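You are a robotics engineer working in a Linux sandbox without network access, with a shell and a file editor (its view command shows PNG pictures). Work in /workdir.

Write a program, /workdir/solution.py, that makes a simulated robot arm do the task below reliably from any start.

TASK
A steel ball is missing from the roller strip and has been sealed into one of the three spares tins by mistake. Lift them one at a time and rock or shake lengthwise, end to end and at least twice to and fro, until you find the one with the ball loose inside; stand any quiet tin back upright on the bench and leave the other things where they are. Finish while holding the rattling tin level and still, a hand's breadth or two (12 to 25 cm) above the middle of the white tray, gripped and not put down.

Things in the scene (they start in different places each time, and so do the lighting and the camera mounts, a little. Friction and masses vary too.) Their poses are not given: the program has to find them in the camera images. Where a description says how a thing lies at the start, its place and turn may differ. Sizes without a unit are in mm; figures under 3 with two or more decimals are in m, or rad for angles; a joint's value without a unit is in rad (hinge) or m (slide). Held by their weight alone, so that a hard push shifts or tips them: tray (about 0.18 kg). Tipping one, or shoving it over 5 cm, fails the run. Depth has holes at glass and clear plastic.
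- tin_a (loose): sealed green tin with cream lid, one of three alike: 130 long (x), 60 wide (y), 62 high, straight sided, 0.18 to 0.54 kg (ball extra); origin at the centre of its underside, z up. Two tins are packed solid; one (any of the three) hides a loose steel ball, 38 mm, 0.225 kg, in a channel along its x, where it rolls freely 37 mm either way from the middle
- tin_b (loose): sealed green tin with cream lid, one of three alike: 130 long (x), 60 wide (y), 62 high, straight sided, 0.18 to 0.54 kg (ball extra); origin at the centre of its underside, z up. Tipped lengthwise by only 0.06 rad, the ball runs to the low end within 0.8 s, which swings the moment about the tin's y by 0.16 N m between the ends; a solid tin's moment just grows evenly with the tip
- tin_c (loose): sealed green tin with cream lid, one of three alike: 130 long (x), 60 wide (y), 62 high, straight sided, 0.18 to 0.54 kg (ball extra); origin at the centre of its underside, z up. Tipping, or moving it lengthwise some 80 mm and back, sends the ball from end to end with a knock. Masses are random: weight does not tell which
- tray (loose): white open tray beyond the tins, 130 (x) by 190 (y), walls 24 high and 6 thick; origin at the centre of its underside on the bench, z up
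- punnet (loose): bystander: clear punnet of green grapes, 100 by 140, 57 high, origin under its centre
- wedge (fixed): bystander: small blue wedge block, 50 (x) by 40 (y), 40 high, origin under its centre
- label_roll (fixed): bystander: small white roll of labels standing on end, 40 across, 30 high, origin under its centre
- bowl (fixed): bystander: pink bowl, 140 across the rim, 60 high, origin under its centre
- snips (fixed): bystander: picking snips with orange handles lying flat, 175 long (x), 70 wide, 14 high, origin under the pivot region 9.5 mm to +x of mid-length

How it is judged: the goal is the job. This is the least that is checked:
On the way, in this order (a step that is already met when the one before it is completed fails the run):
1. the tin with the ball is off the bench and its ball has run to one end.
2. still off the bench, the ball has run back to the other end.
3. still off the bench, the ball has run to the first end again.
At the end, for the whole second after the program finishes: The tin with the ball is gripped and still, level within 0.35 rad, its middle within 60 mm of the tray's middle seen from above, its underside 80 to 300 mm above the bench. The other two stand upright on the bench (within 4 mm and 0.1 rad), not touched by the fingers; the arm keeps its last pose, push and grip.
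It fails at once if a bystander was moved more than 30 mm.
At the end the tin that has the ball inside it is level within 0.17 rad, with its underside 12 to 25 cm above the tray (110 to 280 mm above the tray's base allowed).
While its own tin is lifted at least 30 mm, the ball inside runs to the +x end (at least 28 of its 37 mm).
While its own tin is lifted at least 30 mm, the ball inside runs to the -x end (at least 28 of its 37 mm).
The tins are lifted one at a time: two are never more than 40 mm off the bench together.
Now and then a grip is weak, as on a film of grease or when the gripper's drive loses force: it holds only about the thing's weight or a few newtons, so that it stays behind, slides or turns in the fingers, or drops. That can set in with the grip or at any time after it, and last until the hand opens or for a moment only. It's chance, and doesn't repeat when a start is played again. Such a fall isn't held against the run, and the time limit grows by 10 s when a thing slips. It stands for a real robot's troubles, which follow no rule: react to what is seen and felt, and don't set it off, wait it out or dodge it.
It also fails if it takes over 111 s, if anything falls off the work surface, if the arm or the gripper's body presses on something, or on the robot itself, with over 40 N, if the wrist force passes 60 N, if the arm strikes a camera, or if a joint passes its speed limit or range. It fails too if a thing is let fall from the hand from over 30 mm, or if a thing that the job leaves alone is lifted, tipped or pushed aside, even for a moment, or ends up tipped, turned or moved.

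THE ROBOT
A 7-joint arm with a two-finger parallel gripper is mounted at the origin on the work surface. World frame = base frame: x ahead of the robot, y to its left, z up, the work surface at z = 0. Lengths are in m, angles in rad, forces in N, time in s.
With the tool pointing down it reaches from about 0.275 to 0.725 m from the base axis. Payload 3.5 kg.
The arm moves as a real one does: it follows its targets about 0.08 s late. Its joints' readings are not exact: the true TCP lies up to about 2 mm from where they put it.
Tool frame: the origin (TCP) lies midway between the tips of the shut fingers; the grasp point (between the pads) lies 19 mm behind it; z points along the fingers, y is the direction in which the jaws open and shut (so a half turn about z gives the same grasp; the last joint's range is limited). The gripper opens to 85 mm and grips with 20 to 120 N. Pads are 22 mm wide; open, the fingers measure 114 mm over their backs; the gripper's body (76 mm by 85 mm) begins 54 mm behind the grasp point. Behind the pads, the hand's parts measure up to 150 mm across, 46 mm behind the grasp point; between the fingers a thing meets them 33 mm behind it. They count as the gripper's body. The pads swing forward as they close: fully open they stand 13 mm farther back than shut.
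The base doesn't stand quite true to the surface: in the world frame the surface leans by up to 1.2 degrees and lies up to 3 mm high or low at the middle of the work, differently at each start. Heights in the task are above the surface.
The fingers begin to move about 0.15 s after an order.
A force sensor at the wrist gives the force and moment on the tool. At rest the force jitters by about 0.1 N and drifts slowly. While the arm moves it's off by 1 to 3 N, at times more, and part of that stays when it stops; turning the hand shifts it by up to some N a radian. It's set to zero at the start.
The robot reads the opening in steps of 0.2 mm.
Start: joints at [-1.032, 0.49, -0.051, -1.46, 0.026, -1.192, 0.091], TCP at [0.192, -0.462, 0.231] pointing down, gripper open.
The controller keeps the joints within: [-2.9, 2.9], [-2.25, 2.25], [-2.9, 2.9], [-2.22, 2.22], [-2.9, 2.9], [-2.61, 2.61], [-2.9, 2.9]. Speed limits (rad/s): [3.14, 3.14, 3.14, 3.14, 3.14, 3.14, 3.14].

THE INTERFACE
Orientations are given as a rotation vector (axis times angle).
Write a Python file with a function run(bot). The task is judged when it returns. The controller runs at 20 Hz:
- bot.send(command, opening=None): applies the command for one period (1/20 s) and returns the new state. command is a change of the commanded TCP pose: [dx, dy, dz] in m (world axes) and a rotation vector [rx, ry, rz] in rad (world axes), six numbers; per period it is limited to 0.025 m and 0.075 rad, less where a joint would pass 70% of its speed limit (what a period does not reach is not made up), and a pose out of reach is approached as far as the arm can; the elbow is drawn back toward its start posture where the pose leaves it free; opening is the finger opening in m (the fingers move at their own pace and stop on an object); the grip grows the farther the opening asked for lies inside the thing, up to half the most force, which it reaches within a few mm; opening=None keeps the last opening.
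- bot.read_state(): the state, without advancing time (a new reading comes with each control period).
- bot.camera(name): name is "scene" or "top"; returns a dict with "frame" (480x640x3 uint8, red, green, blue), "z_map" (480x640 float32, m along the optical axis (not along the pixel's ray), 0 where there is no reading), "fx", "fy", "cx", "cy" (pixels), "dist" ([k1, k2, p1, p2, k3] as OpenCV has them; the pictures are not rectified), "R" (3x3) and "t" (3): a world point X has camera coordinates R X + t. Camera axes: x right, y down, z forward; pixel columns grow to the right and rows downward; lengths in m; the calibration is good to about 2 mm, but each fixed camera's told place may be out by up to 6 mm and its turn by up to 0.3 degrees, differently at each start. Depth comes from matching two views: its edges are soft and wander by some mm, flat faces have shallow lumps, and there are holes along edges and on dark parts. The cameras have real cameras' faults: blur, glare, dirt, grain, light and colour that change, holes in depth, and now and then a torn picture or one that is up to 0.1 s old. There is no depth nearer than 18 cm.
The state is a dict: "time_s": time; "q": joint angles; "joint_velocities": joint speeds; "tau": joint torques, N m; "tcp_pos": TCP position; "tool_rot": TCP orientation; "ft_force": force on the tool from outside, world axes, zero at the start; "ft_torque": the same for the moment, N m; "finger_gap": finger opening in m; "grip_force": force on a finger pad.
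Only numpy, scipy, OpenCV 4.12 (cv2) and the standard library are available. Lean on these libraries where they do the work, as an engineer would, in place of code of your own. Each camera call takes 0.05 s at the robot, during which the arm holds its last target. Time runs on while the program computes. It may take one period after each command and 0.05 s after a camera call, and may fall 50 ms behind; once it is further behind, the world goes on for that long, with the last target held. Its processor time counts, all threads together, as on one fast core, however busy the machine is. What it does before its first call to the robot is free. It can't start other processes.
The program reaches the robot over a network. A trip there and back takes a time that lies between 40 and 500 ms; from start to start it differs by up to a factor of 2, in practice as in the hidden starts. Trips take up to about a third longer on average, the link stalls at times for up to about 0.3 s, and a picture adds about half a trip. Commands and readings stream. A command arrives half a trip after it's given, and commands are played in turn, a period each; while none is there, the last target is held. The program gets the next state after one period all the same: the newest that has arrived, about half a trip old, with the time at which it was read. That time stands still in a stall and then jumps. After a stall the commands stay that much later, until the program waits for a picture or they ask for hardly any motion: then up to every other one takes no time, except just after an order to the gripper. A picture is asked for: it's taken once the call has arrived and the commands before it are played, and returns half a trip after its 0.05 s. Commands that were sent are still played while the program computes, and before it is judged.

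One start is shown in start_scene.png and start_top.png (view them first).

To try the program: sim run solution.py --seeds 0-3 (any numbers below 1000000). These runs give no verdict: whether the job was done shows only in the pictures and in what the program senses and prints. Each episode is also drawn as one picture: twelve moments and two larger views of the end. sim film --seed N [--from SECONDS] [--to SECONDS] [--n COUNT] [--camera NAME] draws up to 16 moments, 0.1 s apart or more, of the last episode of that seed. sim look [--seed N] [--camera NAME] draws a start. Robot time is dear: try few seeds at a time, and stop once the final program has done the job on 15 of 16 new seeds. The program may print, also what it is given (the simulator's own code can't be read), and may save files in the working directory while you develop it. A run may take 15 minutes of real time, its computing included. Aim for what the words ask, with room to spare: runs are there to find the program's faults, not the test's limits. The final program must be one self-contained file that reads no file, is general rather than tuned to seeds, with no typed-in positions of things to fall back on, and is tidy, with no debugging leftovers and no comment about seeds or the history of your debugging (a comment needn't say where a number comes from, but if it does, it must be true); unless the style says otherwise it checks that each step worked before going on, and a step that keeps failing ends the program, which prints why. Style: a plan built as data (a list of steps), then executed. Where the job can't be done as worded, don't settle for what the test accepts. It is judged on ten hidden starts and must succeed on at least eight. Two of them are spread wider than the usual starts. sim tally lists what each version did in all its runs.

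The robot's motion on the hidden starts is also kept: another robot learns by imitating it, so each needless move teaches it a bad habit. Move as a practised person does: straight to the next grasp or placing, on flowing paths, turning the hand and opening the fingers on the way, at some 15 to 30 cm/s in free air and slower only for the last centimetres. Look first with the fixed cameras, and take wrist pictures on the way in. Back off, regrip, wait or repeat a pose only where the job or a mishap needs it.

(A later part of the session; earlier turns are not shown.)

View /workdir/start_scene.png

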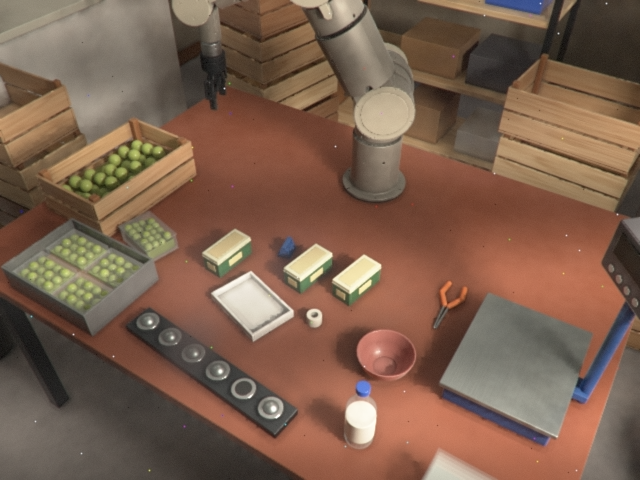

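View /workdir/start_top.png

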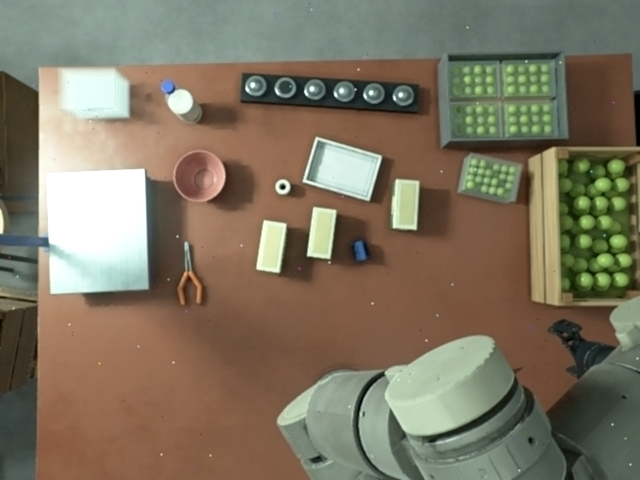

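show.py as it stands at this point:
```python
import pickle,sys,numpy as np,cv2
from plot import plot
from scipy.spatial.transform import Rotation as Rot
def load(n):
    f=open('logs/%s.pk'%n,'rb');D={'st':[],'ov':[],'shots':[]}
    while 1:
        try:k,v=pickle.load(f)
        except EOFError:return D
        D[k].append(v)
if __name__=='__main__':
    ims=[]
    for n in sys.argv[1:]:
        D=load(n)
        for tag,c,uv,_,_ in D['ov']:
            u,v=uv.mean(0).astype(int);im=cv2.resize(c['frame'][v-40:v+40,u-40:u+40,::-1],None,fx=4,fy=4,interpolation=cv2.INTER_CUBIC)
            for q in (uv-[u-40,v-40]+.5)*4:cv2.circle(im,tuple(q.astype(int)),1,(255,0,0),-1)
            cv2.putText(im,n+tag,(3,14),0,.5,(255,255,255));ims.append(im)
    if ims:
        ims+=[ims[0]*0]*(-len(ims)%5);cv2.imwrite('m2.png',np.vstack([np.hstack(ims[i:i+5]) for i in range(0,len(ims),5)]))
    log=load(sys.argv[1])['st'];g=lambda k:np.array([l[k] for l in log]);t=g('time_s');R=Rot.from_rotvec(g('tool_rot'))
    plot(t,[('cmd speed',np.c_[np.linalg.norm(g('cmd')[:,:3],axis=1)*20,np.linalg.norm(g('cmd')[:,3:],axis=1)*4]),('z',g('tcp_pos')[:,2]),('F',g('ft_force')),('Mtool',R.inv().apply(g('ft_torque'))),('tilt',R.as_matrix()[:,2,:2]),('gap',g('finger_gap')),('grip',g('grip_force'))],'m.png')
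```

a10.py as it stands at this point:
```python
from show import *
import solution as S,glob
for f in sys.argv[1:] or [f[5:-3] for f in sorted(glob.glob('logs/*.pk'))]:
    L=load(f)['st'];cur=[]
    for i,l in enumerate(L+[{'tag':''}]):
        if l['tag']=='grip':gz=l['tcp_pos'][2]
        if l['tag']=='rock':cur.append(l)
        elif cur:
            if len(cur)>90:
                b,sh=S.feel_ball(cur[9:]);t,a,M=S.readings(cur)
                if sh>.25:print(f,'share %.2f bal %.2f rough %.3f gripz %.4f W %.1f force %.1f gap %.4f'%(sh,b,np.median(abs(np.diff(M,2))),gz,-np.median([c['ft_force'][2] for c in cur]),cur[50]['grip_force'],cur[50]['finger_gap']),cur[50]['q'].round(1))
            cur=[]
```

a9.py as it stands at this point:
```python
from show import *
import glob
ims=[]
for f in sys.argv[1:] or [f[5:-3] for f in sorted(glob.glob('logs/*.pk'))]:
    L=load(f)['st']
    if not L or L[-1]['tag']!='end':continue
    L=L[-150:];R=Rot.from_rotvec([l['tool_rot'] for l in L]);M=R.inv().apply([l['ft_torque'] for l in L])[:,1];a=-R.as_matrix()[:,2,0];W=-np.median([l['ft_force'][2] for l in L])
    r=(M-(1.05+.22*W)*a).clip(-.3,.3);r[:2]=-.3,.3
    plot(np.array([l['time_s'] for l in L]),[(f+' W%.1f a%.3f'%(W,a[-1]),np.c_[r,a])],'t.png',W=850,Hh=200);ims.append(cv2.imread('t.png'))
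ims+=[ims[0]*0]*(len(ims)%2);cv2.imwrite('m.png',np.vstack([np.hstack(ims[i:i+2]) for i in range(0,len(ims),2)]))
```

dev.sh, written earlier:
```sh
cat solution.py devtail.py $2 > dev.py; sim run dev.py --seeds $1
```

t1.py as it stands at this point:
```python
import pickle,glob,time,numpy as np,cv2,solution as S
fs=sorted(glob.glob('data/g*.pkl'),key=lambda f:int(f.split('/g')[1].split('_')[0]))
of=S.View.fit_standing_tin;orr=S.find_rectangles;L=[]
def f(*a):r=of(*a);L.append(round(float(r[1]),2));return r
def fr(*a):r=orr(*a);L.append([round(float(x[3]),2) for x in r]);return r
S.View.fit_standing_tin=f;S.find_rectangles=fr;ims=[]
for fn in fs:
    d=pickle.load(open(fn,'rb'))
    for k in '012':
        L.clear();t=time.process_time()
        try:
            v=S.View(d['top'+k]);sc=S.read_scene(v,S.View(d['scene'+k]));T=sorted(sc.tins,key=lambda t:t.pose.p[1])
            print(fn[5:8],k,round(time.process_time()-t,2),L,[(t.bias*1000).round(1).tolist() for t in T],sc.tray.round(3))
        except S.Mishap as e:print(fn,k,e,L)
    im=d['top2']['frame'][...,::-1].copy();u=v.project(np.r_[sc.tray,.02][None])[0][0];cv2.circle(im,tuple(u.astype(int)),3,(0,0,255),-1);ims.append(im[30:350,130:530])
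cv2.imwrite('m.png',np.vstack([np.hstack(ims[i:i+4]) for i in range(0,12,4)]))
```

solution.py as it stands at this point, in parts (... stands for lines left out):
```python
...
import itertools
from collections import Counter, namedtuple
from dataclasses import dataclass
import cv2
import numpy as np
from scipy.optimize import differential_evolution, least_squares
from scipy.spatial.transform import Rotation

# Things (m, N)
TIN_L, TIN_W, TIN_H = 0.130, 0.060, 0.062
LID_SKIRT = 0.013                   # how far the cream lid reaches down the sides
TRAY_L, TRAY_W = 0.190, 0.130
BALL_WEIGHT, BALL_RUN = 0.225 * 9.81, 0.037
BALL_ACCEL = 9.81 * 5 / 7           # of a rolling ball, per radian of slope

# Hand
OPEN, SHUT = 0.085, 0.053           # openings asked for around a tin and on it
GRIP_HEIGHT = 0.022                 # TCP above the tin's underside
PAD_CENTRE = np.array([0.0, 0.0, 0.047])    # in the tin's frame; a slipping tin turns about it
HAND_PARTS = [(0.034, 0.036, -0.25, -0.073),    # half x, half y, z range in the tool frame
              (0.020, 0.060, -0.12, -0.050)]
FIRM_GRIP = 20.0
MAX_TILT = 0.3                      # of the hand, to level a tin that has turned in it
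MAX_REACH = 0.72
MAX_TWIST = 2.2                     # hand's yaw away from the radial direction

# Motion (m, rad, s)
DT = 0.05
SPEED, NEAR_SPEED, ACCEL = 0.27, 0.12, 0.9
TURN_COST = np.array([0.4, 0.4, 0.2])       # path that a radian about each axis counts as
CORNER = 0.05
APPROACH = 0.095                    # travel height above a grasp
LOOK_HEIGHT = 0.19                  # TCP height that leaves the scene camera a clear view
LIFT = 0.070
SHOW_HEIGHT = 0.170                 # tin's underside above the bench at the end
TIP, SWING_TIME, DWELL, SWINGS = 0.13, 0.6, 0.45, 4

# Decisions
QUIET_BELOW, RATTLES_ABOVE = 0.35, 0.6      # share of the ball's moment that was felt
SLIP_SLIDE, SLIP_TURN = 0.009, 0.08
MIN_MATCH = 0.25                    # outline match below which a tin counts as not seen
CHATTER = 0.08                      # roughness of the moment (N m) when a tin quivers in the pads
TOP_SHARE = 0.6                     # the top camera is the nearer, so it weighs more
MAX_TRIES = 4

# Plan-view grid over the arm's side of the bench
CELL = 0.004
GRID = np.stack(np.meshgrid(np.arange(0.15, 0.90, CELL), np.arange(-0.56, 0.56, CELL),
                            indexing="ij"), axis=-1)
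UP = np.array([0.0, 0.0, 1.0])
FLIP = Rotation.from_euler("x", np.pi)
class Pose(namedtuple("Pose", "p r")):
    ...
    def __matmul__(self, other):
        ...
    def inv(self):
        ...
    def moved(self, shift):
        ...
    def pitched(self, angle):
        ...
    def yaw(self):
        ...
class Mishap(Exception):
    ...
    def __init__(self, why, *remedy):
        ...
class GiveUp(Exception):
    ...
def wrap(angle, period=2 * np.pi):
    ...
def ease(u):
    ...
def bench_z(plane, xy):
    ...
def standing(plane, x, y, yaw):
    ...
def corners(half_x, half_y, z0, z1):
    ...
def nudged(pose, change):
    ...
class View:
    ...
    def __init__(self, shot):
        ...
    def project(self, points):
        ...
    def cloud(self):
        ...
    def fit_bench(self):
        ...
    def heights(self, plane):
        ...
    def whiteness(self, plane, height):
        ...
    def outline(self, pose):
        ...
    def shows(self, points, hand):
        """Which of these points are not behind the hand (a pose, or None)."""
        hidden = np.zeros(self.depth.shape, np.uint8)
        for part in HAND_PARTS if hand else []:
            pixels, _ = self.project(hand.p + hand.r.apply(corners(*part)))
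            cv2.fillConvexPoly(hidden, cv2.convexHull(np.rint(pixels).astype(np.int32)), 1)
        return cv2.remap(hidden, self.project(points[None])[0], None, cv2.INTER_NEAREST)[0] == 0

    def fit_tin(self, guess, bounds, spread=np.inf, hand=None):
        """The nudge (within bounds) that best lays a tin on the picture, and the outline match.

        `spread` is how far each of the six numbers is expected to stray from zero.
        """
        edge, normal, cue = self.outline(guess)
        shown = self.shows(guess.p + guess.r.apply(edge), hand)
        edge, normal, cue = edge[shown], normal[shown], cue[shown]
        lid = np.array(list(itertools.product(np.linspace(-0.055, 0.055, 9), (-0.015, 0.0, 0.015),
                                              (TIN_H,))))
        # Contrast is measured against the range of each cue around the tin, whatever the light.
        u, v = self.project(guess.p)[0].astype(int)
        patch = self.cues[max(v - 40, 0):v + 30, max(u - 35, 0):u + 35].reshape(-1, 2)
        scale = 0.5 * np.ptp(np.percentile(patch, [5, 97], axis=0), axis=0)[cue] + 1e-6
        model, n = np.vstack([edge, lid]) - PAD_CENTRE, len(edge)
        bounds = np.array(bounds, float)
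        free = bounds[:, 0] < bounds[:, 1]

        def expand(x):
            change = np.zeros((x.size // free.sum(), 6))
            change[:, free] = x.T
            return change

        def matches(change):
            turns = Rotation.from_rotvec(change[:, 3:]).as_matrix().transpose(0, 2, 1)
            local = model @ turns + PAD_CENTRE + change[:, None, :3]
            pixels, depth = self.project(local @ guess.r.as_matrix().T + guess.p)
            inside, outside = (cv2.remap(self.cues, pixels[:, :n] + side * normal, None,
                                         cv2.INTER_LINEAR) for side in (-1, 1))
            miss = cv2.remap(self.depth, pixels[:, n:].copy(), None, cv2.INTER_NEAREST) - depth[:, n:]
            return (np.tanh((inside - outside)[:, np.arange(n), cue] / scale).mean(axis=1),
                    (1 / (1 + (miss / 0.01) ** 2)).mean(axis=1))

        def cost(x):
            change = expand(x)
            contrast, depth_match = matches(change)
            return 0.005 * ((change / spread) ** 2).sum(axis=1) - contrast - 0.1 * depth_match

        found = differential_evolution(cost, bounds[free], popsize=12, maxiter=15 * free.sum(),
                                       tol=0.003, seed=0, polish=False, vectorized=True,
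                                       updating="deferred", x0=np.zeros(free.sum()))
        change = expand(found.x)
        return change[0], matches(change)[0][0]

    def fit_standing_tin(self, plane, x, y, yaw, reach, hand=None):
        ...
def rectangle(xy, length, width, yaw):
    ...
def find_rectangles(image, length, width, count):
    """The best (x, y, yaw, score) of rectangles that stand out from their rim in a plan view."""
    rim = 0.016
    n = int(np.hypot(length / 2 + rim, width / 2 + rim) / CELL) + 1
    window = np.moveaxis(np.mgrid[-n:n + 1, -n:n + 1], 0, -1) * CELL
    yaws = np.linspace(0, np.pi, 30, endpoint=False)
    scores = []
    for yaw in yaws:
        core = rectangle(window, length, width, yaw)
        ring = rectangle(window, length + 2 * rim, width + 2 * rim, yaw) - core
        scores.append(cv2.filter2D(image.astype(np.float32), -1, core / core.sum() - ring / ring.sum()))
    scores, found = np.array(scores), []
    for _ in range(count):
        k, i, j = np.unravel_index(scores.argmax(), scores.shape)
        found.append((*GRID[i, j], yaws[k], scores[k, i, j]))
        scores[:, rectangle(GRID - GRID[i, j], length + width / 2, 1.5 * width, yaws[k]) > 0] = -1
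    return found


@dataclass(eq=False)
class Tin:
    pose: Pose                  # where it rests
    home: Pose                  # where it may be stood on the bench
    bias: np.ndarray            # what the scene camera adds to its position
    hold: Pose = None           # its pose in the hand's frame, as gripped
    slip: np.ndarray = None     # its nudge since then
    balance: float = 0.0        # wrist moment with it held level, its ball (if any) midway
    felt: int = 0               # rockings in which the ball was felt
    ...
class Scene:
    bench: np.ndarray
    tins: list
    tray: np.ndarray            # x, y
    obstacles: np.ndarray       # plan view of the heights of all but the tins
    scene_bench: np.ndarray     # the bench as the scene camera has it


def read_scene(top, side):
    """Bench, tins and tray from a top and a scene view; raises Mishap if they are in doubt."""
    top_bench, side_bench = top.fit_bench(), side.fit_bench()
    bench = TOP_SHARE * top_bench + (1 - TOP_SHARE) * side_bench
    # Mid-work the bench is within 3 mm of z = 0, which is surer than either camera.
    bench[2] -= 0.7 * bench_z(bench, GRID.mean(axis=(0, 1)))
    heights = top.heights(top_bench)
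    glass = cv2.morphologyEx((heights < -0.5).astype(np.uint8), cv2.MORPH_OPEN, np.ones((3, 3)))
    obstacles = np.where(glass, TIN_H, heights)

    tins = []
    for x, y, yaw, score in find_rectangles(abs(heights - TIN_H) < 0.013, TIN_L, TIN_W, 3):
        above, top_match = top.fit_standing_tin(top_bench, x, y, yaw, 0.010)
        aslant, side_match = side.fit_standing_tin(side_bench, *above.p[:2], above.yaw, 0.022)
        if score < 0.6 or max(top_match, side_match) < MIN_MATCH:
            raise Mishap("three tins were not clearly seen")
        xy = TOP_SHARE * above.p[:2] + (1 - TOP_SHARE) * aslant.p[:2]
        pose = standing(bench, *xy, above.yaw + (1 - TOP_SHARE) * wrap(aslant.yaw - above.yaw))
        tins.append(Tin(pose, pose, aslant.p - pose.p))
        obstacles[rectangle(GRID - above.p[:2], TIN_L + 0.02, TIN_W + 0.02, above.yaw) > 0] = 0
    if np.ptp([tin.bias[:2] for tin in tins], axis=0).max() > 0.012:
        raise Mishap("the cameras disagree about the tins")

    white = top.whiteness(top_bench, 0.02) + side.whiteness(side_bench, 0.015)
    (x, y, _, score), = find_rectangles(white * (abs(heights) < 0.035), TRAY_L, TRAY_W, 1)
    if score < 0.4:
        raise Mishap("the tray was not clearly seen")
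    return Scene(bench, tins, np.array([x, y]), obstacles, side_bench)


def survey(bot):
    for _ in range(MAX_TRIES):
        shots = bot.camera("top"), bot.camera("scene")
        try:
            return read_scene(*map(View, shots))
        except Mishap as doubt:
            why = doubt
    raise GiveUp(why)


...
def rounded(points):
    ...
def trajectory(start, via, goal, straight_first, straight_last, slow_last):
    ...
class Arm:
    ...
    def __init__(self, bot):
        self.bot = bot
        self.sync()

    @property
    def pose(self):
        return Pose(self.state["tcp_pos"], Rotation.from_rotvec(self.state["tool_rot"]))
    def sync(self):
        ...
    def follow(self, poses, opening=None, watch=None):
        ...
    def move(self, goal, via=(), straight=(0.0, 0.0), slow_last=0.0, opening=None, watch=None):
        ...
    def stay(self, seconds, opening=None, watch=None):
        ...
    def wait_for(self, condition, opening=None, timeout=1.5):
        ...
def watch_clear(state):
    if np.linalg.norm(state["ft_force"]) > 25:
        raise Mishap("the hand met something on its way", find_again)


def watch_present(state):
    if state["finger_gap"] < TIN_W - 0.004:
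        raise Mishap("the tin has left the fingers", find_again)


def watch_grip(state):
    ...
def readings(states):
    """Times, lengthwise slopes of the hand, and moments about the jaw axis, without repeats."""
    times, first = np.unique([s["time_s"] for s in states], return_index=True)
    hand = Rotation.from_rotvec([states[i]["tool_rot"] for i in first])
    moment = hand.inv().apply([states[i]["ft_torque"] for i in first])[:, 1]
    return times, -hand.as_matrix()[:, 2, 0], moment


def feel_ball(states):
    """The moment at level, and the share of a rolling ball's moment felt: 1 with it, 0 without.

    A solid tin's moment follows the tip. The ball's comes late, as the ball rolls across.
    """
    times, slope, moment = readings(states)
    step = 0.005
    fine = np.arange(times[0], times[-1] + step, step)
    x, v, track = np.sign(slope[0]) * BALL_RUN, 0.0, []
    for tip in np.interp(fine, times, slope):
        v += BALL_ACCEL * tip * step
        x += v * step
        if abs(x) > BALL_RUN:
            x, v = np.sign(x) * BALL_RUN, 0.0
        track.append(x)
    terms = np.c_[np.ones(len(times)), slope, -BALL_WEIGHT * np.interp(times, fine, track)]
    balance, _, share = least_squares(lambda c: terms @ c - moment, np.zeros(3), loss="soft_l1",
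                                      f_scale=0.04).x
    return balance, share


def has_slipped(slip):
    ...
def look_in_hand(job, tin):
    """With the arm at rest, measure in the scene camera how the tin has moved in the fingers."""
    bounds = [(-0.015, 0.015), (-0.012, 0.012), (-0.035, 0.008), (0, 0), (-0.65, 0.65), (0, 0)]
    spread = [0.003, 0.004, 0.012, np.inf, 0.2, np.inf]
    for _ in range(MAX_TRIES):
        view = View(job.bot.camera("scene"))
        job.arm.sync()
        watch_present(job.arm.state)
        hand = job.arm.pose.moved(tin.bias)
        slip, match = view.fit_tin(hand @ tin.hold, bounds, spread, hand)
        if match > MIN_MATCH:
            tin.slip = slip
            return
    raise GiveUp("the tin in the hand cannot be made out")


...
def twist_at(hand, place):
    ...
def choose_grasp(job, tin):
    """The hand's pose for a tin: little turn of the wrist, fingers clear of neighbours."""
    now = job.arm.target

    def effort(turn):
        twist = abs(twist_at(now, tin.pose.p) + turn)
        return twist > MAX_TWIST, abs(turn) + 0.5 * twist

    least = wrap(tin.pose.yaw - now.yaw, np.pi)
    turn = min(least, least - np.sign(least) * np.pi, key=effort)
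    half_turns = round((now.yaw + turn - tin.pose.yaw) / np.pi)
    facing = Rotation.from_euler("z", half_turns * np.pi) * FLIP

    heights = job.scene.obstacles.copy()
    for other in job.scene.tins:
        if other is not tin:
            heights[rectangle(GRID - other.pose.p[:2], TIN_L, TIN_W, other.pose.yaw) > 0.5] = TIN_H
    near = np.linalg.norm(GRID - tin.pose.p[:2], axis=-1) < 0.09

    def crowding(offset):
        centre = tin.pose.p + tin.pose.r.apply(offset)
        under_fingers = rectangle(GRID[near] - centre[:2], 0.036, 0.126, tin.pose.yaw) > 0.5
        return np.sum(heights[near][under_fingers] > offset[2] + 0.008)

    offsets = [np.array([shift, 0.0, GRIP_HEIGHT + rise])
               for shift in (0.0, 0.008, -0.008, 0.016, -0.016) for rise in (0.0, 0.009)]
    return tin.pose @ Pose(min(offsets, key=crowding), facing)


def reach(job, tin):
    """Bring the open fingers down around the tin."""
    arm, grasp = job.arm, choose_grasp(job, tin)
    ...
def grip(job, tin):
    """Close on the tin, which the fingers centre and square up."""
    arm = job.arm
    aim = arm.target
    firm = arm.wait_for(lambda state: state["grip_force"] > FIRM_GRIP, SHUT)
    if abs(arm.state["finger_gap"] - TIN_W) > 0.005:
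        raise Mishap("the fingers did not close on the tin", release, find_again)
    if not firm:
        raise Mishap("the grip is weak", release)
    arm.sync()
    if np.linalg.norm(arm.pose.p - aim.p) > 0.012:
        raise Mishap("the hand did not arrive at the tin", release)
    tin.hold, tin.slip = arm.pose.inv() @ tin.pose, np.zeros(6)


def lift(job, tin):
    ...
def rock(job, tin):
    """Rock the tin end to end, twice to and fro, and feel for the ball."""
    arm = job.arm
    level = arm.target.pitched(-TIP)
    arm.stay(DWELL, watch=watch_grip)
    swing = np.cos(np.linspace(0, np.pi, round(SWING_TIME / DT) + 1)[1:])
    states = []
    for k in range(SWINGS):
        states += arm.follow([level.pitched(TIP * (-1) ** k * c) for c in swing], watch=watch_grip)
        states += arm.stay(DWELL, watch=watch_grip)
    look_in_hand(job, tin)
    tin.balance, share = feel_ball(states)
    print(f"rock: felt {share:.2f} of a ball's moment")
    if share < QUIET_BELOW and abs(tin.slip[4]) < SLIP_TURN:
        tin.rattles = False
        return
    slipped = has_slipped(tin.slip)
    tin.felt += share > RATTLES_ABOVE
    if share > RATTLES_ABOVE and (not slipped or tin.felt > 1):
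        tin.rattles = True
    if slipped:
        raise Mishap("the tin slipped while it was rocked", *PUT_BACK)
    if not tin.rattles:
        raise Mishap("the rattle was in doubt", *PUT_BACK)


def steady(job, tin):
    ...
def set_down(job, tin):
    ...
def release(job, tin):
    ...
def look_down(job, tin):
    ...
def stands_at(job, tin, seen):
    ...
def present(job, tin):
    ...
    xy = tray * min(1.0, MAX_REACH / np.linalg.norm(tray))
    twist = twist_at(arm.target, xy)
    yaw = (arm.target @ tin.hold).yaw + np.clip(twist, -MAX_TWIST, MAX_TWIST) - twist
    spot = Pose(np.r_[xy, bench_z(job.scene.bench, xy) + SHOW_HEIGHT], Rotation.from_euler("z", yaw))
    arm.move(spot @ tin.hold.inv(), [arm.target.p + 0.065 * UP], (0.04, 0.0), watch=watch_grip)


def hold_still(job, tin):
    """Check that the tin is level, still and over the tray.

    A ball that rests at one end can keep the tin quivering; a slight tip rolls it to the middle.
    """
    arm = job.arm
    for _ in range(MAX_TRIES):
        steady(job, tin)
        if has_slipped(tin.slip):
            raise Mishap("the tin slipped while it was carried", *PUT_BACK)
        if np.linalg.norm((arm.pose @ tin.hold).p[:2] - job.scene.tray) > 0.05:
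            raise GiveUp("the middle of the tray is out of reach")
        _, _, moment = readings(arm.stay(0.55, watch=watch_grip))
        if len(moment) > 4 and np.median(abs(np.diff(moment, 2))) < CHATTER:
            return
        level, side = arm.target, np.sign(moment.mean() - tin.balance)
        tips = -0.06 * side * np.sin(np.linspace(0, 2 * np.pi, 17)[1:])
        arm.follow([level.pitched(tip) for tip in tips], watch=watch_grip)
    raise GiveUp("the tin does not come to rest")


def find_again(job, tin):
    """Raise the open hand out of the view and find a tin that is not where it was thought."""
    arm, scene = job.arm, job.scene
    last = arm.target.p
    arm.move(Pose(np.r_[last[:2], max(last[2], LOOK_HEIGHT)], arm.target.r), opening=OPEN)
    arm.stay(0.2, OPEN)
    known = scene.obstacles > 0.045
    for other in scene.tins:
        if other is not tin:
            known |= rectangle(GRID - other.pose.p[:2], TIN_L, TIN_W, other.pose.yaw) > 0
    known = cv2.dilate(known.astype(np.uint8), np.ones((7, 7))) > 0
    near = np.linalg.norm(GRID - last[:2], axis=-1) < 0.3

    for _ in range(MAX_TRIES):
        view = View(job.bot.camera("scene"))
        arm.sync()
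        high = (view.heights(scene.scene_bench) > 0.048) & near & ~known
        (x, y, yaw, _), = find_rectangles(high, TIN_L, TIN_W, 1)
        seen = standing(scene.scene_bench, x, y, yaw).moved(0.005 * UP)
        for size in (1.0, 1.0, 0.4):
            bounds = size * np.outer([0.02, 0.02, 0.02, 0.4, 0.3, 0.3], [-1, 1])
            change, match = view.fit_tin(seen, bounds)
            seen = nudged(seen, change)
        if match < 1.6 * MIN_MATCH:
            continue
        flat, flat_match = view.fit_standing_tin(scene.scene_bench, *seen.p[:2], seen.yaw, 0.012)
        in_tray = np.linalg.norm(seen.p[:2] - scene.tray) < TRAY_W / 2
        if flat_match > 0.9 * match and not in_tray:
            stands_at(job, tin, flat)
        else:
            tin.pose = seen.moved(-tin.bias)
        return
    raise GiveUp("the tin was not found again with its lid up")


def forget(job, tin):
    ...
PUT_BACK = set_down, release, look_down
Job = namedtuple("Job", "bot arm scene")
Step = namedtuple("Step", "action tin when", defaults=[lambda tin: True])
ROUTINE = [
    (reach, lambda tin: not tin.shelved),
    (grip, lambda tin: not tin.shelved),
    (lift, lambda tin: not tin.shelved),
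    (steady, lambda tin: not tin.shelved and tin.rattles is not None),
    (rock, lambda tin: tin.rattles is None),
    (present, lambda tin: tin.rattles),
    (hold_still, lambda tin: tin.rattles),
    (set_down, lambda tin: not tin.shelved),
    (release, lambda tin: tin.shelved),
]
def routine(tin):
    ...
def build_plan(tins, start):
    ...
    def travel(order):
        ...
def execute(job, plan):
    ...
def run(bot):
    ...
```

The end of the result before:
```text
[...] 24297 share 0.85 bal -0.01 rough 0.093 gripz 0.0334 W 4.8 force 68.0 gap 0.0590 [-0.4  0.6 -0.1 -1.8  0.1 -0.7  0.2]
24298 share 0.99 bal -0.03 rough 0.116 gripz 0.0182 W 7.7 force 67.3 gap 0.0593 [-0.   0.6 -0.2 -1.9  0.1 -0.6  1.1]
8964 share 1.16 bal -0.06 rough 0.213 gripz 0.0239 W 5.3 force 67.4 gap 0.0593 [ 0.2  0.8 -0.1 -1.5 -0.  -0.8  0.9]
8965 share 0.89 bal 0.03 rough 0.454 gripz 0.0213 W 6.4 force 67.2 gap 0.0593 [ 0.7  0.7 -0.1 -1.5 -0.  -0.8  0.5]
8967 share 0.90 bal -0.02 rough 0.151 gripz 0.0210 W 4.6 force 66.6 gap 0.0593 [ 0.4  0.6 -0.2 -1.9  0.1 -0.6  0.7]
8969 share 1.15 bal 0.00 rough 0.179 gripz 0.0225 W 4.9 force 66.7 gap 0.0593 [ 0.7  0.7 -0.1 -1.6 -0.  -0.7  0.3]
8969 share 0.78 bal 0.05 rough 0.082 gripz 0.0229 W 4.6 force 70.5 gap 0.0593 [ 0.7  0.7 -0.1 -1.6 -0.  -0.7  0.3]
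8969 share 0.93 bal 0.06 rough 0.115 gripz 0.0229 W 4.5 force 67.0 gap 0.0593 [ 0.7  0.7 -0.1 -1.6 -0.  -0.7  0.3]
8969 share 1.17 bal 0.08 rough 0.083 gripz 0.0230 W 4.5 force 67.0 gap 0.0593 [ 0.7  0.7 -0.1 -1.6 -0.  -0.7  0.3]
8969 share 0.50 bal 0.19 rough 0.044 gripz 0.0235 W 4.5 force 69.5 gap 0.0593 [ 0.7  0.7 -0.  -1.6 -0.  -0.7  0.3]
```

```bash
cd /workdir; python3 -c "
import pickle,glob
print([round(pickle.load(open(f,'rb'))['s']['tcp_pos'][2],4) for f in glob.glob('data/g*')])"
python3 - <<'E'
exec(open('ed.py').read())
rep("GRIP_HEIGHT = 0.022                 # TCP above the tin's underside","GRIP_HEIGHT = 0.032                 # TCP above the underside; gripped deeper, a tin may quiver")
rep("0.0, 0.0, 0.047]","0.0, 0.0, 0.051]")
rep("APPROACH = 0.095 ","APPROACH = 0.085 ")
rep('''    offsets = [np.array([shift, 0.0, GRIP_HEIGHT + rise])
               for shift in (0.0, 0.008, -0.008, 0.016, -0.016) for rise in (0.0, 0.009)]
''','''    offsets = [np.array([shift, 0.0, GRIP_HEIGHT]) for shift in (0.0, 0.006, -0.006, 0.012, -0.012)]
''')
rep("(-0.035, 0.008)","(-0.028, 0.008)")
rep('''        lid = np.array(list(itertools.product(np.linspace(-0.055, 0.055, 9), (-0.015, 0.0, 0.015),
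                                              (TIN_H,))))
''','')
rep("np.vstack([edge, lid])","np.vstack([edge, LID])")
rep('''TRAY_L, TRAY_W =''','''LID = np.array([(x, y, TIN_H) for x in np.linspace(-0.055, 0.055, 9) for y in (-0.018, 0, 0.018)])
TRAY_L, TRAY_W =''')
rep('''    def fit_tin(self''','''    def lid_tint(self, pose):
        """How green the face is where a tin in this pose would have its lid."""
        pixels, _ = self.project((pose.p + pose.r.apply(LID))[None])
        return np.median(cv2.remap(self.cues, pixels, None, cv2.INTER_LINEAR)[..., 1])

    def fit_tin(self''')
rep('''    hold: Pose = None ''','''    tint: float                 # of its lid in the scene camera
    hold: Pose = None ''')
rep("aslant.p - pose.p))","aslant.p - pose.p, side.lid_tint(aslant)))")
rep("if match < 1.6 * MIN_MATCH:","if match < 1.5 * MIN_MATCH or view.lid_tint(seen) > tin.tint + 0.04:")
rep('''            tin.slip = slip
            return
''','''            tin.slip = slip
            return
        if job.arm.state["grip_force"] < FIRM_GRIP:
            raise Mishap("the tin is neither seen nor felt in the hand", find_again)
''')
save()
E
python3 - <<'E'
import sys;sys.path.insert(0,'/workdir')
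import os;os.chdir('/workdir')
from show import *
import solution as S
for n in(24297,24298,12402):
    for tag,c,uv,p,r in load(n)['ov']:
        if tag=='find_again':print(n,round(float(S.View(c).lid_tint(S.Pose(p,Rot.from_rotvec(r)))),3),end='; ')
E
mkdir -p old; mv logs/* old/; (sh dev.sh 0-1; sh dev.sh 4; sh dev.sh 12; sh dev.sh 14) | grep -v -E "drawn|tins \[|reach@|printed"; python3 a10.py; python3 a9.py
```

View /workdir/m.png

```text
[np.float64(0.2271), np.float64(0.2272), np.float64(0.2252), np.float64(0.229), np.float64(0.2272), np.float64(0.2271), np.float64(0.231), np.float64(0.229), np.float64(0.231), np.float64(0.2252), np.float64(0.2272), np.float64(0.2272)]
24297 0.463; 24297 0.465; 24297 0.465; 24297 0.463; 24297 0.505; 24297 0.491; 24297 0.491; 24297 0.492; 24298 0.465; 24298 0.466; 24298 0.466; 24298 0.466; 12402 0.474; 12402 0.479; 12402 0.479; 12402 0.478; seed 0: ran (24.21 s, 0.17 s of it while the program computed)
  peaks (forces smoothed over 0.04 s; joint_speed as a share of its limit): {'wrist_N': 10.53, 'joint_speed': 0.39}
    log 26160
       fit [-0.9 -1.6 -2.5] [0.    0.011 0.   ] 0.61
    rock: felt 0.02 of a ball's moment
       fit [ 0.1 -1.7 -1.2] [0.    0.003 0.   ] 0.53
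    rock: felt 0.85 of a ball's moment
       fit [-2.1  2.9 -4.5] [0.    0.026 0.   ] 0.53
    Done: the rattling tin is held above the tray.
    still mm [0.4 0.1 0. ] Mstd [0.   0.01 0.  ] gap 0.059
    end [0.675 0.132 0.206] [ 0.18  0.92  0.28 -0.7  -0.23 -1.54  1.08]
seed 1: ran (34.98 s, 0.29 s of it while the program computed)
  peaks (forces smoothed over 0.04 s; joint_speed as a share of its limit): {'wrist_N': 10.94, 'joint_speed': 0.42}
    log 26161
       fit [-0.4  1.3 -1.1] [ 0.    -0.017  0.   ] 0.64
    rock: felt 0.16 of a ball's moment
       fit [-0.8  1.1 -2.9] [ 0.    -0.019  0.   ] 0.59
    rock: felt 0.09 of a ball's moment
       fit [0.3 5.8 0.3] [0.    0.003 0.   ] 0.67
    rock: felt 0.96 of a ball's moment
       fit [-0.5  3.8 -3.4] [ 0.    -0.024  0.   ] 0.54
    Done: the rattling tin is held above the tray.
    still mm [0.4 0.1 0. ] Mstd [0. 0. 0.] gap 0.059
    end [0.703 0.024 0.197] [ 0.01  0.97  0.34 -0.61 -0.28 -1.59  0.07]
2 run
seed 4: ran (23.52 s, 0.21 s of it while the program computed)
  peaks (forces smoothed over 0.04 s; joint_speed as a share of its limit): {'wrist_N': 12.31, 'joint_speed': 0.39}
    log 27669
       fit [ 0.3 -0.4  0.9] [0.    0.025 0.   ] 0.57
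    rock: felt 0.12 of a ball's moment
       fit [-2.6  0.5 -0.9] [ 0.    -0.019  0.   ] 0.61
    rock: felt 0.93 of a ball's moment
       fit [ 1.4 -0.3 -2.1] [0.   0.04 0.  ] 0.37
    Done: the rattling tin is held above the tray.
    still mm [0.4 0.1 0. ] Mstd [0.   0.01 0.  ] gap 0.059
    end [ 0.638 -0.04   0.202] [-0.04  0.8   0.14 -0.97 -0.1  -1.38  0.21]
1 run
seed 12: ran (24.64 s, 0.17 s of it while the program computed)
  peaks (forces smoothed over 0.04 s; joint_speed as a share of its limit): {'wrist_N': 15.35, 'joint_speed': 0.51}
    log 28400
       fit [-1.1 -0.4 -1.7] [ 0.    -0.014  0.   ] 0.71
    rock: felt 0.07 of a ball's moment
       fit [-0.4  2.  -0.6] [ 0.    -0.008  0.   ] 0.7
    rock: felt 0.96 of a ball's moment
       fit [-0.5  2.5  0.1] [0.    0.036 0.   ] 0.62
    Done: the rattling tin is held above the tray.
    still mm [0.3 0.2 0. ] Mstd [0.   0.01 0.01] gap 0.059
    end [0.683 0.156 0.204] [ 0.21  0.97  0.32 -0.6  -0.26 -1.59  0.28]
1 run
seed 14: ran (34.12 s, 0.12 s of it while the program computed)
  peaks (forces smoothed over 0.04 s; joint_speed as a share of its limit): {'wrist_N': 14.42, 'joint_speed': 0.4}
    log 29130
       fit [-0.3 -1.8 -1.5] [ 0.    -0.005  0.   ] 0.69
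    rock: felt 0.16 of a ball's moment
       fit [-0.5  3.2 -2.1] [ 0.    -0.015  0.   ] 0.7
    rock: felt 0.16 of a ball's moment
       fit [-1.4 -3.6 -0.8] [0.    0.004 0.   ] 0.75
    rock: felt 1.11 of a ball's moment
       fit [-0.7 -4.8 -5.8] [0.    0.024 0.   ] 0.6
    Done: the rattling tin is held above the tray.
    still mm [0.2 0.8 0.2] Mstd [0.01 0.01 0.  ] gap 0.0588
    end [ 0.578 -0.087  0.203] [-0.09  0.67  0.06 -1.21 -0.04 -1.25  1.02]
1 run
26160 share 0.85 bal -0.05 rough 0.075 gripz 0.0340 W 5.3 force 68.8 gap 0.0590 [ 0.2  0.7 -0.1 -1.5 -0.  -0.8  0.9]
26161 share 0.96 bal -0.02 rough 0.057 gripz 0.0316 W 6.4 force 67.7 gap 0.0590 [ 0.7  0.7 -0.1 -1.5 -0.  -0.8  0.5]
27669 share 0.93 bal -0.01 rough 0.070 gripz 0.0341 W 5.4 force 67.5 gap 0.0590 [ 0.3  0.6 -0.2 -1.8  0.1 -0.6  0.3]
28400 share 0.96 bal 0.01 rough 0.062 gripz 0.0309 W 4.0 force 67.2 gap 0.0590 [ 0.4  0.6 -0.2 -1.9  0.1 -0.6  0.1]
29130 share 1.11 bal -0.03 rough 0.047 gripz 0.0319 W 5.5 force 67.7 gap 0.0590 [ 0.4  0.9  0.  -1.1 -0.2 -1.1  1.5]
```

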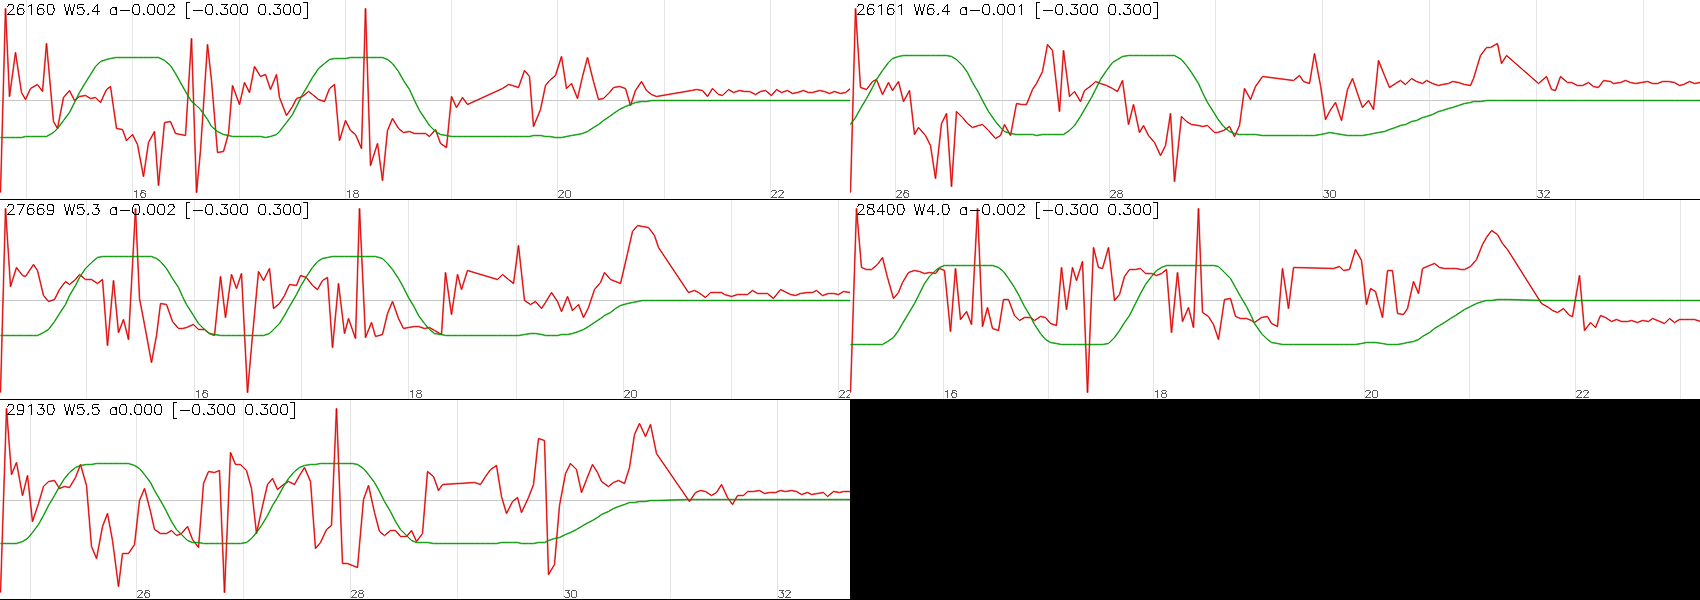

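```bash
cd /workdir; python3 - <<'E'
exec(open('ed.py').read())
a=s.index("def hold_still");b=s.index("def find_again")
s=s[:a]+'''def hold_still(job, tin):
    """Check that the tin is level, over the tray, and has come to rest."""
    arm = job.arm
    steady(job, tin)
    if has_slipped(tin.slip):
        raise Mishap("the tin slipped while it was carried", *PUT_BACK)
    if np.linalg.norm((arm.pose @ tin.hold).p[:2] - job.scene.tray) > 0.05:
        raise GiveUp("the middle of the tray is out of reach")
    for _ in range(MAX_TRIES):
        _, _, moment = readings(arm.stay(0.5, watch=watch_grip))
        if len(moment) > 4 and np.median(abs(np.diff(moment, 2))) < QUIVER:
            return
    raise Mishap("the tin keeps quivering in the fingers", *PUT_BACK)


'''+s[b:]
rep("CHATTER = 0.08 ","QUIVER = 0.08  ")
rep('''    balance: float = 0.0        # wrist moment with it held level, its ball (if any) midway
''','')
rep("def feel_ball","def ball_share")
rep("The moment at level, and the share of a rolling ball's moment felt: 1 with it, 0 without.","How much of a rolling ball's moment is in the wrist readings: about 1 with it, 0 without.")
rep('''    balance, _, share = least_squares(lambda c: terms @ c - moment, np.zeros(3), loss="soft_l1",
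                                      f_scale=0.04).x
    return balance, share
''','''    fit = least_squares(lambda c: terms @ c - moment, np.zeros(3), loss="soft_l1", f_scale=0.04)
    return fit.x[2]
''')
rep("tin.balance, share = feel_ball(states)","share = ball_share(states)")
rep("0.009, 0.08","0.010, 0.08")
rep("np.median(cv2.remap(self.cues, pixels, None, cv2.INTER_LINEAR)[..., 1])","np.percentile(cv2.remap(self.cues, pixels, None, cv2.INTER_LINEAR)[..., 1], 80)")
rep('''        self.bot = bot
        self.sync()
''','''        self.bot = bot
        self.sync()
        # Until it first moves, the arm hangs a few mm below its commanded start pose.
        if np.linalg.norm(self.target.p - START) < 0.012:
            self.target = Pose(START, Rotation.from_euler("z", self.target.yaw) * FLIP)
''')
rep('''DT = 0.05
''','''DT = 0.05
START = np.array([0.192, -0.462, 0.231])    # the robot's stated start, pointing down
''')
rep('''lambda state: state["grip_force"] > FIRM_GRIP, SHUT)''','''lambda state: state["grip_force"] > FIRM_GRIP
                        and state["finger_gap"] < TIN_W + 0.004, SHUT)''')
a=s.index("    tins = []\n    for x, y, yaw, score");b=s.index("    white = top")
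s=s[:a]+'''    sightings = []
    for x, y, yaw, score in find_rectangles(abs(heights - TIN_H) < 0.013, TIN_L, TIN_W, 3):
        above, top_match = top.fit_standing_tin(top_bench, x, y, yaw, 0.010)
        aslant, side_match = side.fit_standing_tin(side_bench, *above.p[:2], above.yaw, 0.024)
        if score < 0.5 or (min if strict else max)(top_match, side_match) < 1.5 * MIN_MATCH:
            raise Mishap("three tins were not clearly seen")
        sightings.append((above, aslant))

    # The cameras' mounting errors shift all three tins about alike.
    usual = np.median([aslant.p - above.p for above, aslant in sightings], axis=0)
    tins = []
    for above, aslant in sightings:
        if np.linalg.norm((aslant.p - above.p - usual)[:2]) > 0.009:
            if strict:
                raise Mishap("the cameras disagree about a tin")
            aslant = above.moved(usual)
        xy = TOP_SHARE * above.p[:2] + (1 - TOP_SHARE) * aslant.p[:2]
        pose = standing(bench, *xy, above.yaw + (1 - TOP_SHARE) * wrap(aslant.yaw - above.yaw))
        tins.append(Tin(pose, pose, aslant.p - pose.p, side.lid_tint(aslant)))
        obstacles[rectangle(GRID - above.p[:2], TIN_L + 0.02, TIN_W + 0.02, above.yaw) > 0] = 0

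'''+s[b:]
rep('''def read_scene(top, side):
    """Bench, tins and tray from a top and a scene view; raises Mishap if they are in doubt."""''','''def read_scene(top, side, strict):
    """Bench, tins and tray from a top and a scene view; raises Mishap if they are in doubt.

    If `strict`, both cameras must see each tin well and agree on it.
    """''')
rep('''    for _ in range(MAX_TRIES):
        shots''','''    for attempt in range(MAX_TRIES):
        shots''')
rep("read_scene(*map(View, shots))","read_scene(*map(View, shots), strict=attempt < 2)")
save()
E
sed -i "s/S.View(d\['scene'+k\]))/S.View(d['scene'+k]),True)/" t1.py; OMP_NUM_THREADS=1 python3 t1.py | cut -c1-100 | awk '{print}' | grep -v "\[\[0" ; python3 - <<'E'
import sys,os;sys.path.insert(0,'/workdir');os.chdir('/workdir')
os.system('cp old/24297.pk old/24298.pk old/12402.pk logs/')
from show import *
import solution as S
for n in(24297,24298,12402):
    D=load(n);sh=D['shots'][0];sc=S.read_scene(S.View(sh[0][2]),S.View(sh[1][2]),True);print([round(float(t.tint),3) for t in sc.tins])
    for tag,c,uv,p,r in D['ov']:
        if tag=='find_again':print(round(float(S.View(c).lid_tint(S.Pose(p,Rot.from_rotvec(r)))),3),end='; ')
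    print()
E
awk 'length>104' solution.py; sed -n '/^# -* steps/,$p' solution.py
```

```text
[0.474, 0.483, 0.47]
0.47; 0.467; 0.467; 0.467; 0.546; 0.528; 0.526; 0.535; 
[0.467, 0.469, 0.471]
0.469; 0.47; 0.47; 0.477; 
[0.484, 0.486, 0.482]
0.484; 0.48; 0.48; 0.479; 
# ---------------------------------------------------------------- steps

def twist_at(hand, place):
    """The hand's yaw away from the radial direction, were it taken to `place` without turning."""
    bearing_now, bearing = (np.arctan2(p[1], p[0]) for p in (hand.p, place))
    return wrap(hand.yaw - bearing_now) - (bearing - bearing_now)


def choose_grasp(job, tin):
    """The hand's pose for a tin: little turn of the wrist, fingers clear of neighbours."""
    now = job.arm.target

    def effort(turn):
        twist = abs(twist_at(now, tin.pose.p) + turn)
        return twist > MAX_TWIST, abs(turn) + 0.5 * twist

    least = wrap(tin.pose.yaw - now.yaw, np.pi)
    turn = min(least, least - np.sign(least) * np.pi, key=effort)
    half_turns = round((now.yaw + turn - tin.pose.yaw) / np.pi)
    facing = Rotation.from_euler("z", half_turns * np.pi) * FLIP

    heights = job.scene.obstacles.copy()
    for other in job.scene.tins:
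        if other is not tin:
            heights[rectangle(GRID - other.pose.p[:2], TIN_L, TIN_W, other.pose.yaw) > 0.5] = TIN_H
    near = np.linalg.norm(GRID - tin.pose.p[:2], axis=-1) < 0.09

    def crowding(offset):
        centre = tin.pose.p + tin.pose.r.apply(offset)
        under_fingers = rectangle(GRID[near] - centre[:2], 0.036, 0.126, tin.pose.yaw) > 0.5
        return np.sum(heights[near][under_fingers] > offset[2] + 0.008)

    offsets = [np.array([shift, 0.0, GRIP_HEIGHT]) for shift in (0.0, 0.006, -0.006, 0.012, -0.012)]
    return tin.pose @ Pose(min(offsets, key=crowding), facing)


def reach(job, tin):
    """Bring the open fingers down around the tin."""
    arm, grasp = job.arm, choose_grasp(job, tin)
    here, above = arm.target.p, grasp.p + APPROACH * tin.pose.r.apply(UP)
    via = [here + max(above[2] - here[2], 0.0) * UP, above]
    if np.linalg.norm(grasp.p - here) < 0.04:       # the fingers are around it already
        via = []
    clear = APPROACH - CORNER
    arm.move(grasp, via, (clear if here[2] < above[2] else 0.0, clear), slow_last=0.035,
             opening=OPEN, watch=watch_clear)


def grip(job, tin):
    """Close on the tin, which the fingers centre and square up."""
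    arm = job.arm
    aim = arm.target
    firm = arm.wait_for(lambda state: state["grip_force"] > FIRM_GRIP
                        and state["finger_gap"] < TIN_W + 0.004, SHUT)
    if abs(arm.state["finger_gap"] - TIN_W) > 0.005:
        raise Mishap("the fingers did not close on the tin", release, find_again)
    if not firm:
        raise Mishap("the grip is weak", release)
    arm.sync()
    if np.linalg.norm(arm.pose.p - aim.p) > 0.012:
        raise Mishap("the hand did not arrive at the tin", release)
    tin.hold, tin.slip = arm.pose.inv() @ tin.pose, np.zeros(6)


def lift(job, tin):
    """Raise the tin straight up; one that is yet to be tested gets its first tip on the way."""
    goal = (standing(job.scene.bench, *tin.pose.p[:2], tin.pose.yaw) @ tin.hold.inv())
    goal = Pose(job.arm.target.p + LIFT * UP, goal.r).pitched(TIP if tin.rattles is None else 0.0)
    job.arm.move(goal, straight=(0.02, 0.0), watch=watch_grip)


def rock(job, tin):
    """Rock the tin end to end, twice to and fro, and feel for the ball."""
    arm = job.arm
    level = arm.target.pitched(-TIP)
    arm.stay(DWELL, watch=watch_grip)
    swing = np.cos(np.linspace(0, np.pi, round(SWING_TIME / DT) + 1)[1:])
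    states = []
    for k in range(SWINGS):
        states += arm.follow([level.pitched(TIP * (-1) ** k * c) for c in swing], watch=watch_grip)
        states += arm.stay(DWELL, watch=watch_grip)
    look_in_hand(job, tin)
    share = ball_share(states)
    print(f"rock: felt {share:.2f} of a ball's moment")
    if share < QUIET_BELOW and abs(tin.slip[4]) < SLIP_TURN:
        tin.rattles = False
        return
    slipped = has_slipped(tin.slip)
    tin.felt += share > RATTLES_ABOVE
    if share > RATTLES_ABOVE and (not slipped or tin.felt > 1):
        tin.rattles = True
    if slipped:
        raise Mishap("the tin slipped while it was rocked", *PUT_BACK)
    if not tin.rattles:
        raise Mishap("the rattle was in doubt", *PUT_BACK)


def steady(job, tin):
    """Come to rest and see how the tin hangs."""
    job.arm.stay(0.2, watch=watch_present)
    look_in_hand(job, tin)


def set_down(job, tin):
    """Stand the tin on its spot, feeling for the bench over the stretch it may have slid."""
    arm = job.arm
    turned = tin.slip[4] if abs(tin.slip[4]) > SLIP_TURN else 0.0
    undone = np.clip(turned, -MAX_TILT, MAX_TILT)
    goal = tin.home @ nudged(tin.hold, np.array([0, 0, 0, 0, undone, 0])).inv()
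    floor = goal.p[2]
    droop = TIN_L / 2 * max(abs(tin.slip[4] - 0.7 * undone) - 0.03, 0.0)
    goal = goal.moved((0.003 + max(-tin.slip[2], 0.0) + droop) * UP)
    via = []
    if np.linalg.norm((goal.p - arm.target.p)[:2]) > 0.03:
        height = max(arm.target.p[2], goal.p[2] + 0.13)
        via = [np.r_[arm.target.p[:2], height], np.r_[goal.p[:2], height]]
    arm.move(goal, via, (0.0, 0.08 if via else 0.03), slow_last=0.03, watch=watch_present)

    # The command leads the reading by 3 mm at most, which bounds the force however late that is.
    for _ in range(round(8.0 / DT)):
        z, z_read = arm.target.p[2], arm.pose.p[2]
        if arm.state["ft_force"][2] > 8.0:
            arm.follow([arm.target.moved(min(z_read - z, 0.003) * UP)])
            break
        if z < floor + 1e-6:
            break
        drop = np.clip(z - max(floor, z_read - 0.003), 0.0, 0.001)
        arm.follow([arm.target.moved(-drop * UP)], watch=watch_present)
    else:
        raise GiveUp("the tin cannot be lowered to the bench")
    tin.pose = tin.home
    if has_slipped(tin.slip) and tin.rattles is False:
        raise Mishap("the tin was stood down after a slip", release, look_down)
    tin.shelved = tin.rattles is False


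def release(job, tin):
    if not job.arm.wait_for(lambda state: state["finger_gap"] > TIN_W + 0.008, OPEN):
        raise GiveUp("the fingers do not open")


def look_down(job, tin):
    """See where a tin that had slipped has come to stand between the open fingers."""
    job.arm.stay(0.15)
    view = View(job.bot.camera("scene"))
    job.arm.sync()
    seen, match = view.fit_standing_tin(job.scene.scene_bench, *(tin.home.p + tin.bias)[:2],
                                        tin.home.yaw, 0.025, job.arm.pose.moved(tin.bias))
    if match < MIN_MATCH:
        raise Mishap("the tin is not standing where it was put", find_again)
    stands_at(job, tin, seen)


def stands_at(job, tin, seen):
    tin.pose = tin.home = standing(job.scene.bench, *(seen.p - tin.bias)[:2], seen.yaw)
    tin.shelved = tin.rattles is False


def present(job, tin):
    """Carry the tin up over the middle of the tray and level it."""
    arm, tray = job.arm, job.scene.tray
    xy = tray * min(1.0, MAX_REACH / np.linalg.norm(tray))
    twist = twist_at(arm.target, xy)
    yaw = (arm.target @ tin.hold).yaw + np.clip(twist, -MAX_TWIST, MAX_TWIST) - twist
    spot = Pose(np.r_[xy, bench_z(job.scene.bench, xy) + SHOW_HEIGHT], Rotation.from_euler("z", yaw))
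    arm.move(spot @ tin.hold.inv(), [arm.target.p + 0.065 * UP], (0.04, 0.0), watch=watch_grip)


def hold_still(job, tin):
    """Check that the tin is level, over the tray, and has come to rest."""
    arm = job.arm
    steady(job, tin)
    if has_slipped(tin.slip):
        raise Mishap("the tin slipped while it was carried", *PUT_BACK)
    if np.linalg.norm((arm.pose @ tin.hold).p[:2] - job.scene.tray) > 0.05:
        raise GiveUp("the middle of the tray is out of reach")
    for _ in range(MAX_TRIES):
        _, _, moment = readings(arm.stay(0.5, watch=watch_grip))
        if len(moment) > 4 and np.median(abs(np.diff(moment, 2))) < QUIVER:
            return
    raise Mishap("the tin keeps quivering in the fingers", *PUT_BACK)


def find_again(job, tin):
    """Raise the open hand out of the view and find a tin that is not where it was thought."""
    arm, scene = job.arm, job.scene
    last = arm.target.p
    arm.move(Pose(np.r_[last[:2], max(last[2], LOOK_HEIGHT)], arm.target.r), opening=OPEN)
    arm.stay(0.2, OPEN)
    known = scene.obstacles > 0.045
    for other in scene.tins:
        if other is not tin:
            known |= rectangle(GRID - other.pose.p[:2], TIN_L, TIN_W, other.pose.yaw) > 0
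    known = cv2.dilate(known.astype(np.uint8), np.ones((7, 7))) > 0
    near = np.linalg.norm(GRID - last[:2], axis=-1) < 0.3

    for _ in range(MAX_TRIES):
        view = View(job.bot.camera("scene"))
        arm.sync()
        high = (view.heights(scene.scene_bench) > 0.048) & near & ~known
        (x, y, yaw, _), = find_rectangles(high, TIN_L, TIN_W, 1)
        seen = standing(scene.scene_bench, x, y, yaw).moved(0.005 * UP)
        for size in (1.0, 1.0, 0.4):
            bounds = size * np.outer([0.02, 0.02, 0.02, 0.4, 0.3, 0.3], [-1, 1])
            change, match = view.fit_tin(seen, bounds)
            seen = nudged(seen, change)
        if match < 1.5 * MIN_MATCH or view.lid_tint(seen) > tin.tint + 0.04:
            continue
        flat, flat_match = view.fit_standing_tin(scene.scene_bench, *seen.p[:2], seen.yaw, 0.012)
        in_tray = np.linalg.norm(seen.p[:2] - scene.tray) < TRAY_W / 2
        if flat_match > 0.9 * match and not in_tray:
            stands_at(job, tin, flat)
        else:
            tin.pose = seen.moved(-tin.bias)
        return
    raise GiveUp("the tin was not found again with its lid up")


def forget(job, tin):
    tin.rattles, tin.shelved = None, False


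# ---------------------------------------------------------------- the plan

PUT_BACK = set_down, release, look_down

Job = namedtuple("Job", "bot arm scene")
Step = namedtuple("Step", "action tin when", defaults=[lambda tin: True])

ROUTINE = [
    (reach, lambda tin: not tin.shelved),
    (grip, lambda tin: not tin.shelved),
    (lift, lambda tin: not tin.shelved),
    (steady, lambda tin: not tin.shelved and tin.rattles is not None),
    (rock, lambda tin: tin.rattles is None),
    (present, lambda tin: tin.rattles),
    (hold_still, lambda tin: tin.rattles),
    (set_down, lambda tin: not tin.shelved),
    (release, lambda tin: tin.shelved),
]


def routine(tin):
    return [Step(action, tin, when) for action, when in ROUTINE]


def build_plan(tins, start):
    """Each tin's routine in the order of least travel; then a second round, should all be quiet."""
    def travel(order):
        return np.linalg.norm(np.diff([start] + [tin.pose.p for tin in order], axis=0), axis=1).sum()

    order = min(itertools.permutations(tins), key=travel)
    plan = [step for tin in order for step in routine(tin)]
    for tin in order:
        plan += [Step(forget, tin)] + routine(tin)
    return plan


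def execute(job, plan):
    """Run the steps until a tin is held above the tray, splicing in a remedy after each mishap."""
    mishaps = Counter()
    while plan:
        action, tin, when = plan.pop(0)
        if not when(tin):
            continue
        try:
            action(job, tin)
        except Mishap as mishap:
            print(f"{action.__name__}: {mishap}")
            mishaps[tin] += 1
            if mishaps[tin] > MAX_TRIES:
                raise GiveUp(f"{action.__name__} keeps failing: {mishap}") from None
            rest = itertools.dropwhile(lambda step: step.tin is tin, plan)
            plan = [Step(remedy, tin) for remedy in mishap.remedy] + routine(tin) + list(rest)
            continue
        if action is hold_still:
            return
    raise GiveUp("no tin rattles")


def run(bot):
    try:
        arm = Arm(bot)
        scene = survey(bot)
        execute(Job(bot, arm, scene), build_plan(scene.tins, arm.target.p))
        print("Done: the rattling tin is held above the tray.")
    except GiveUp as why:
        print(f"Stopped: {why}")
```

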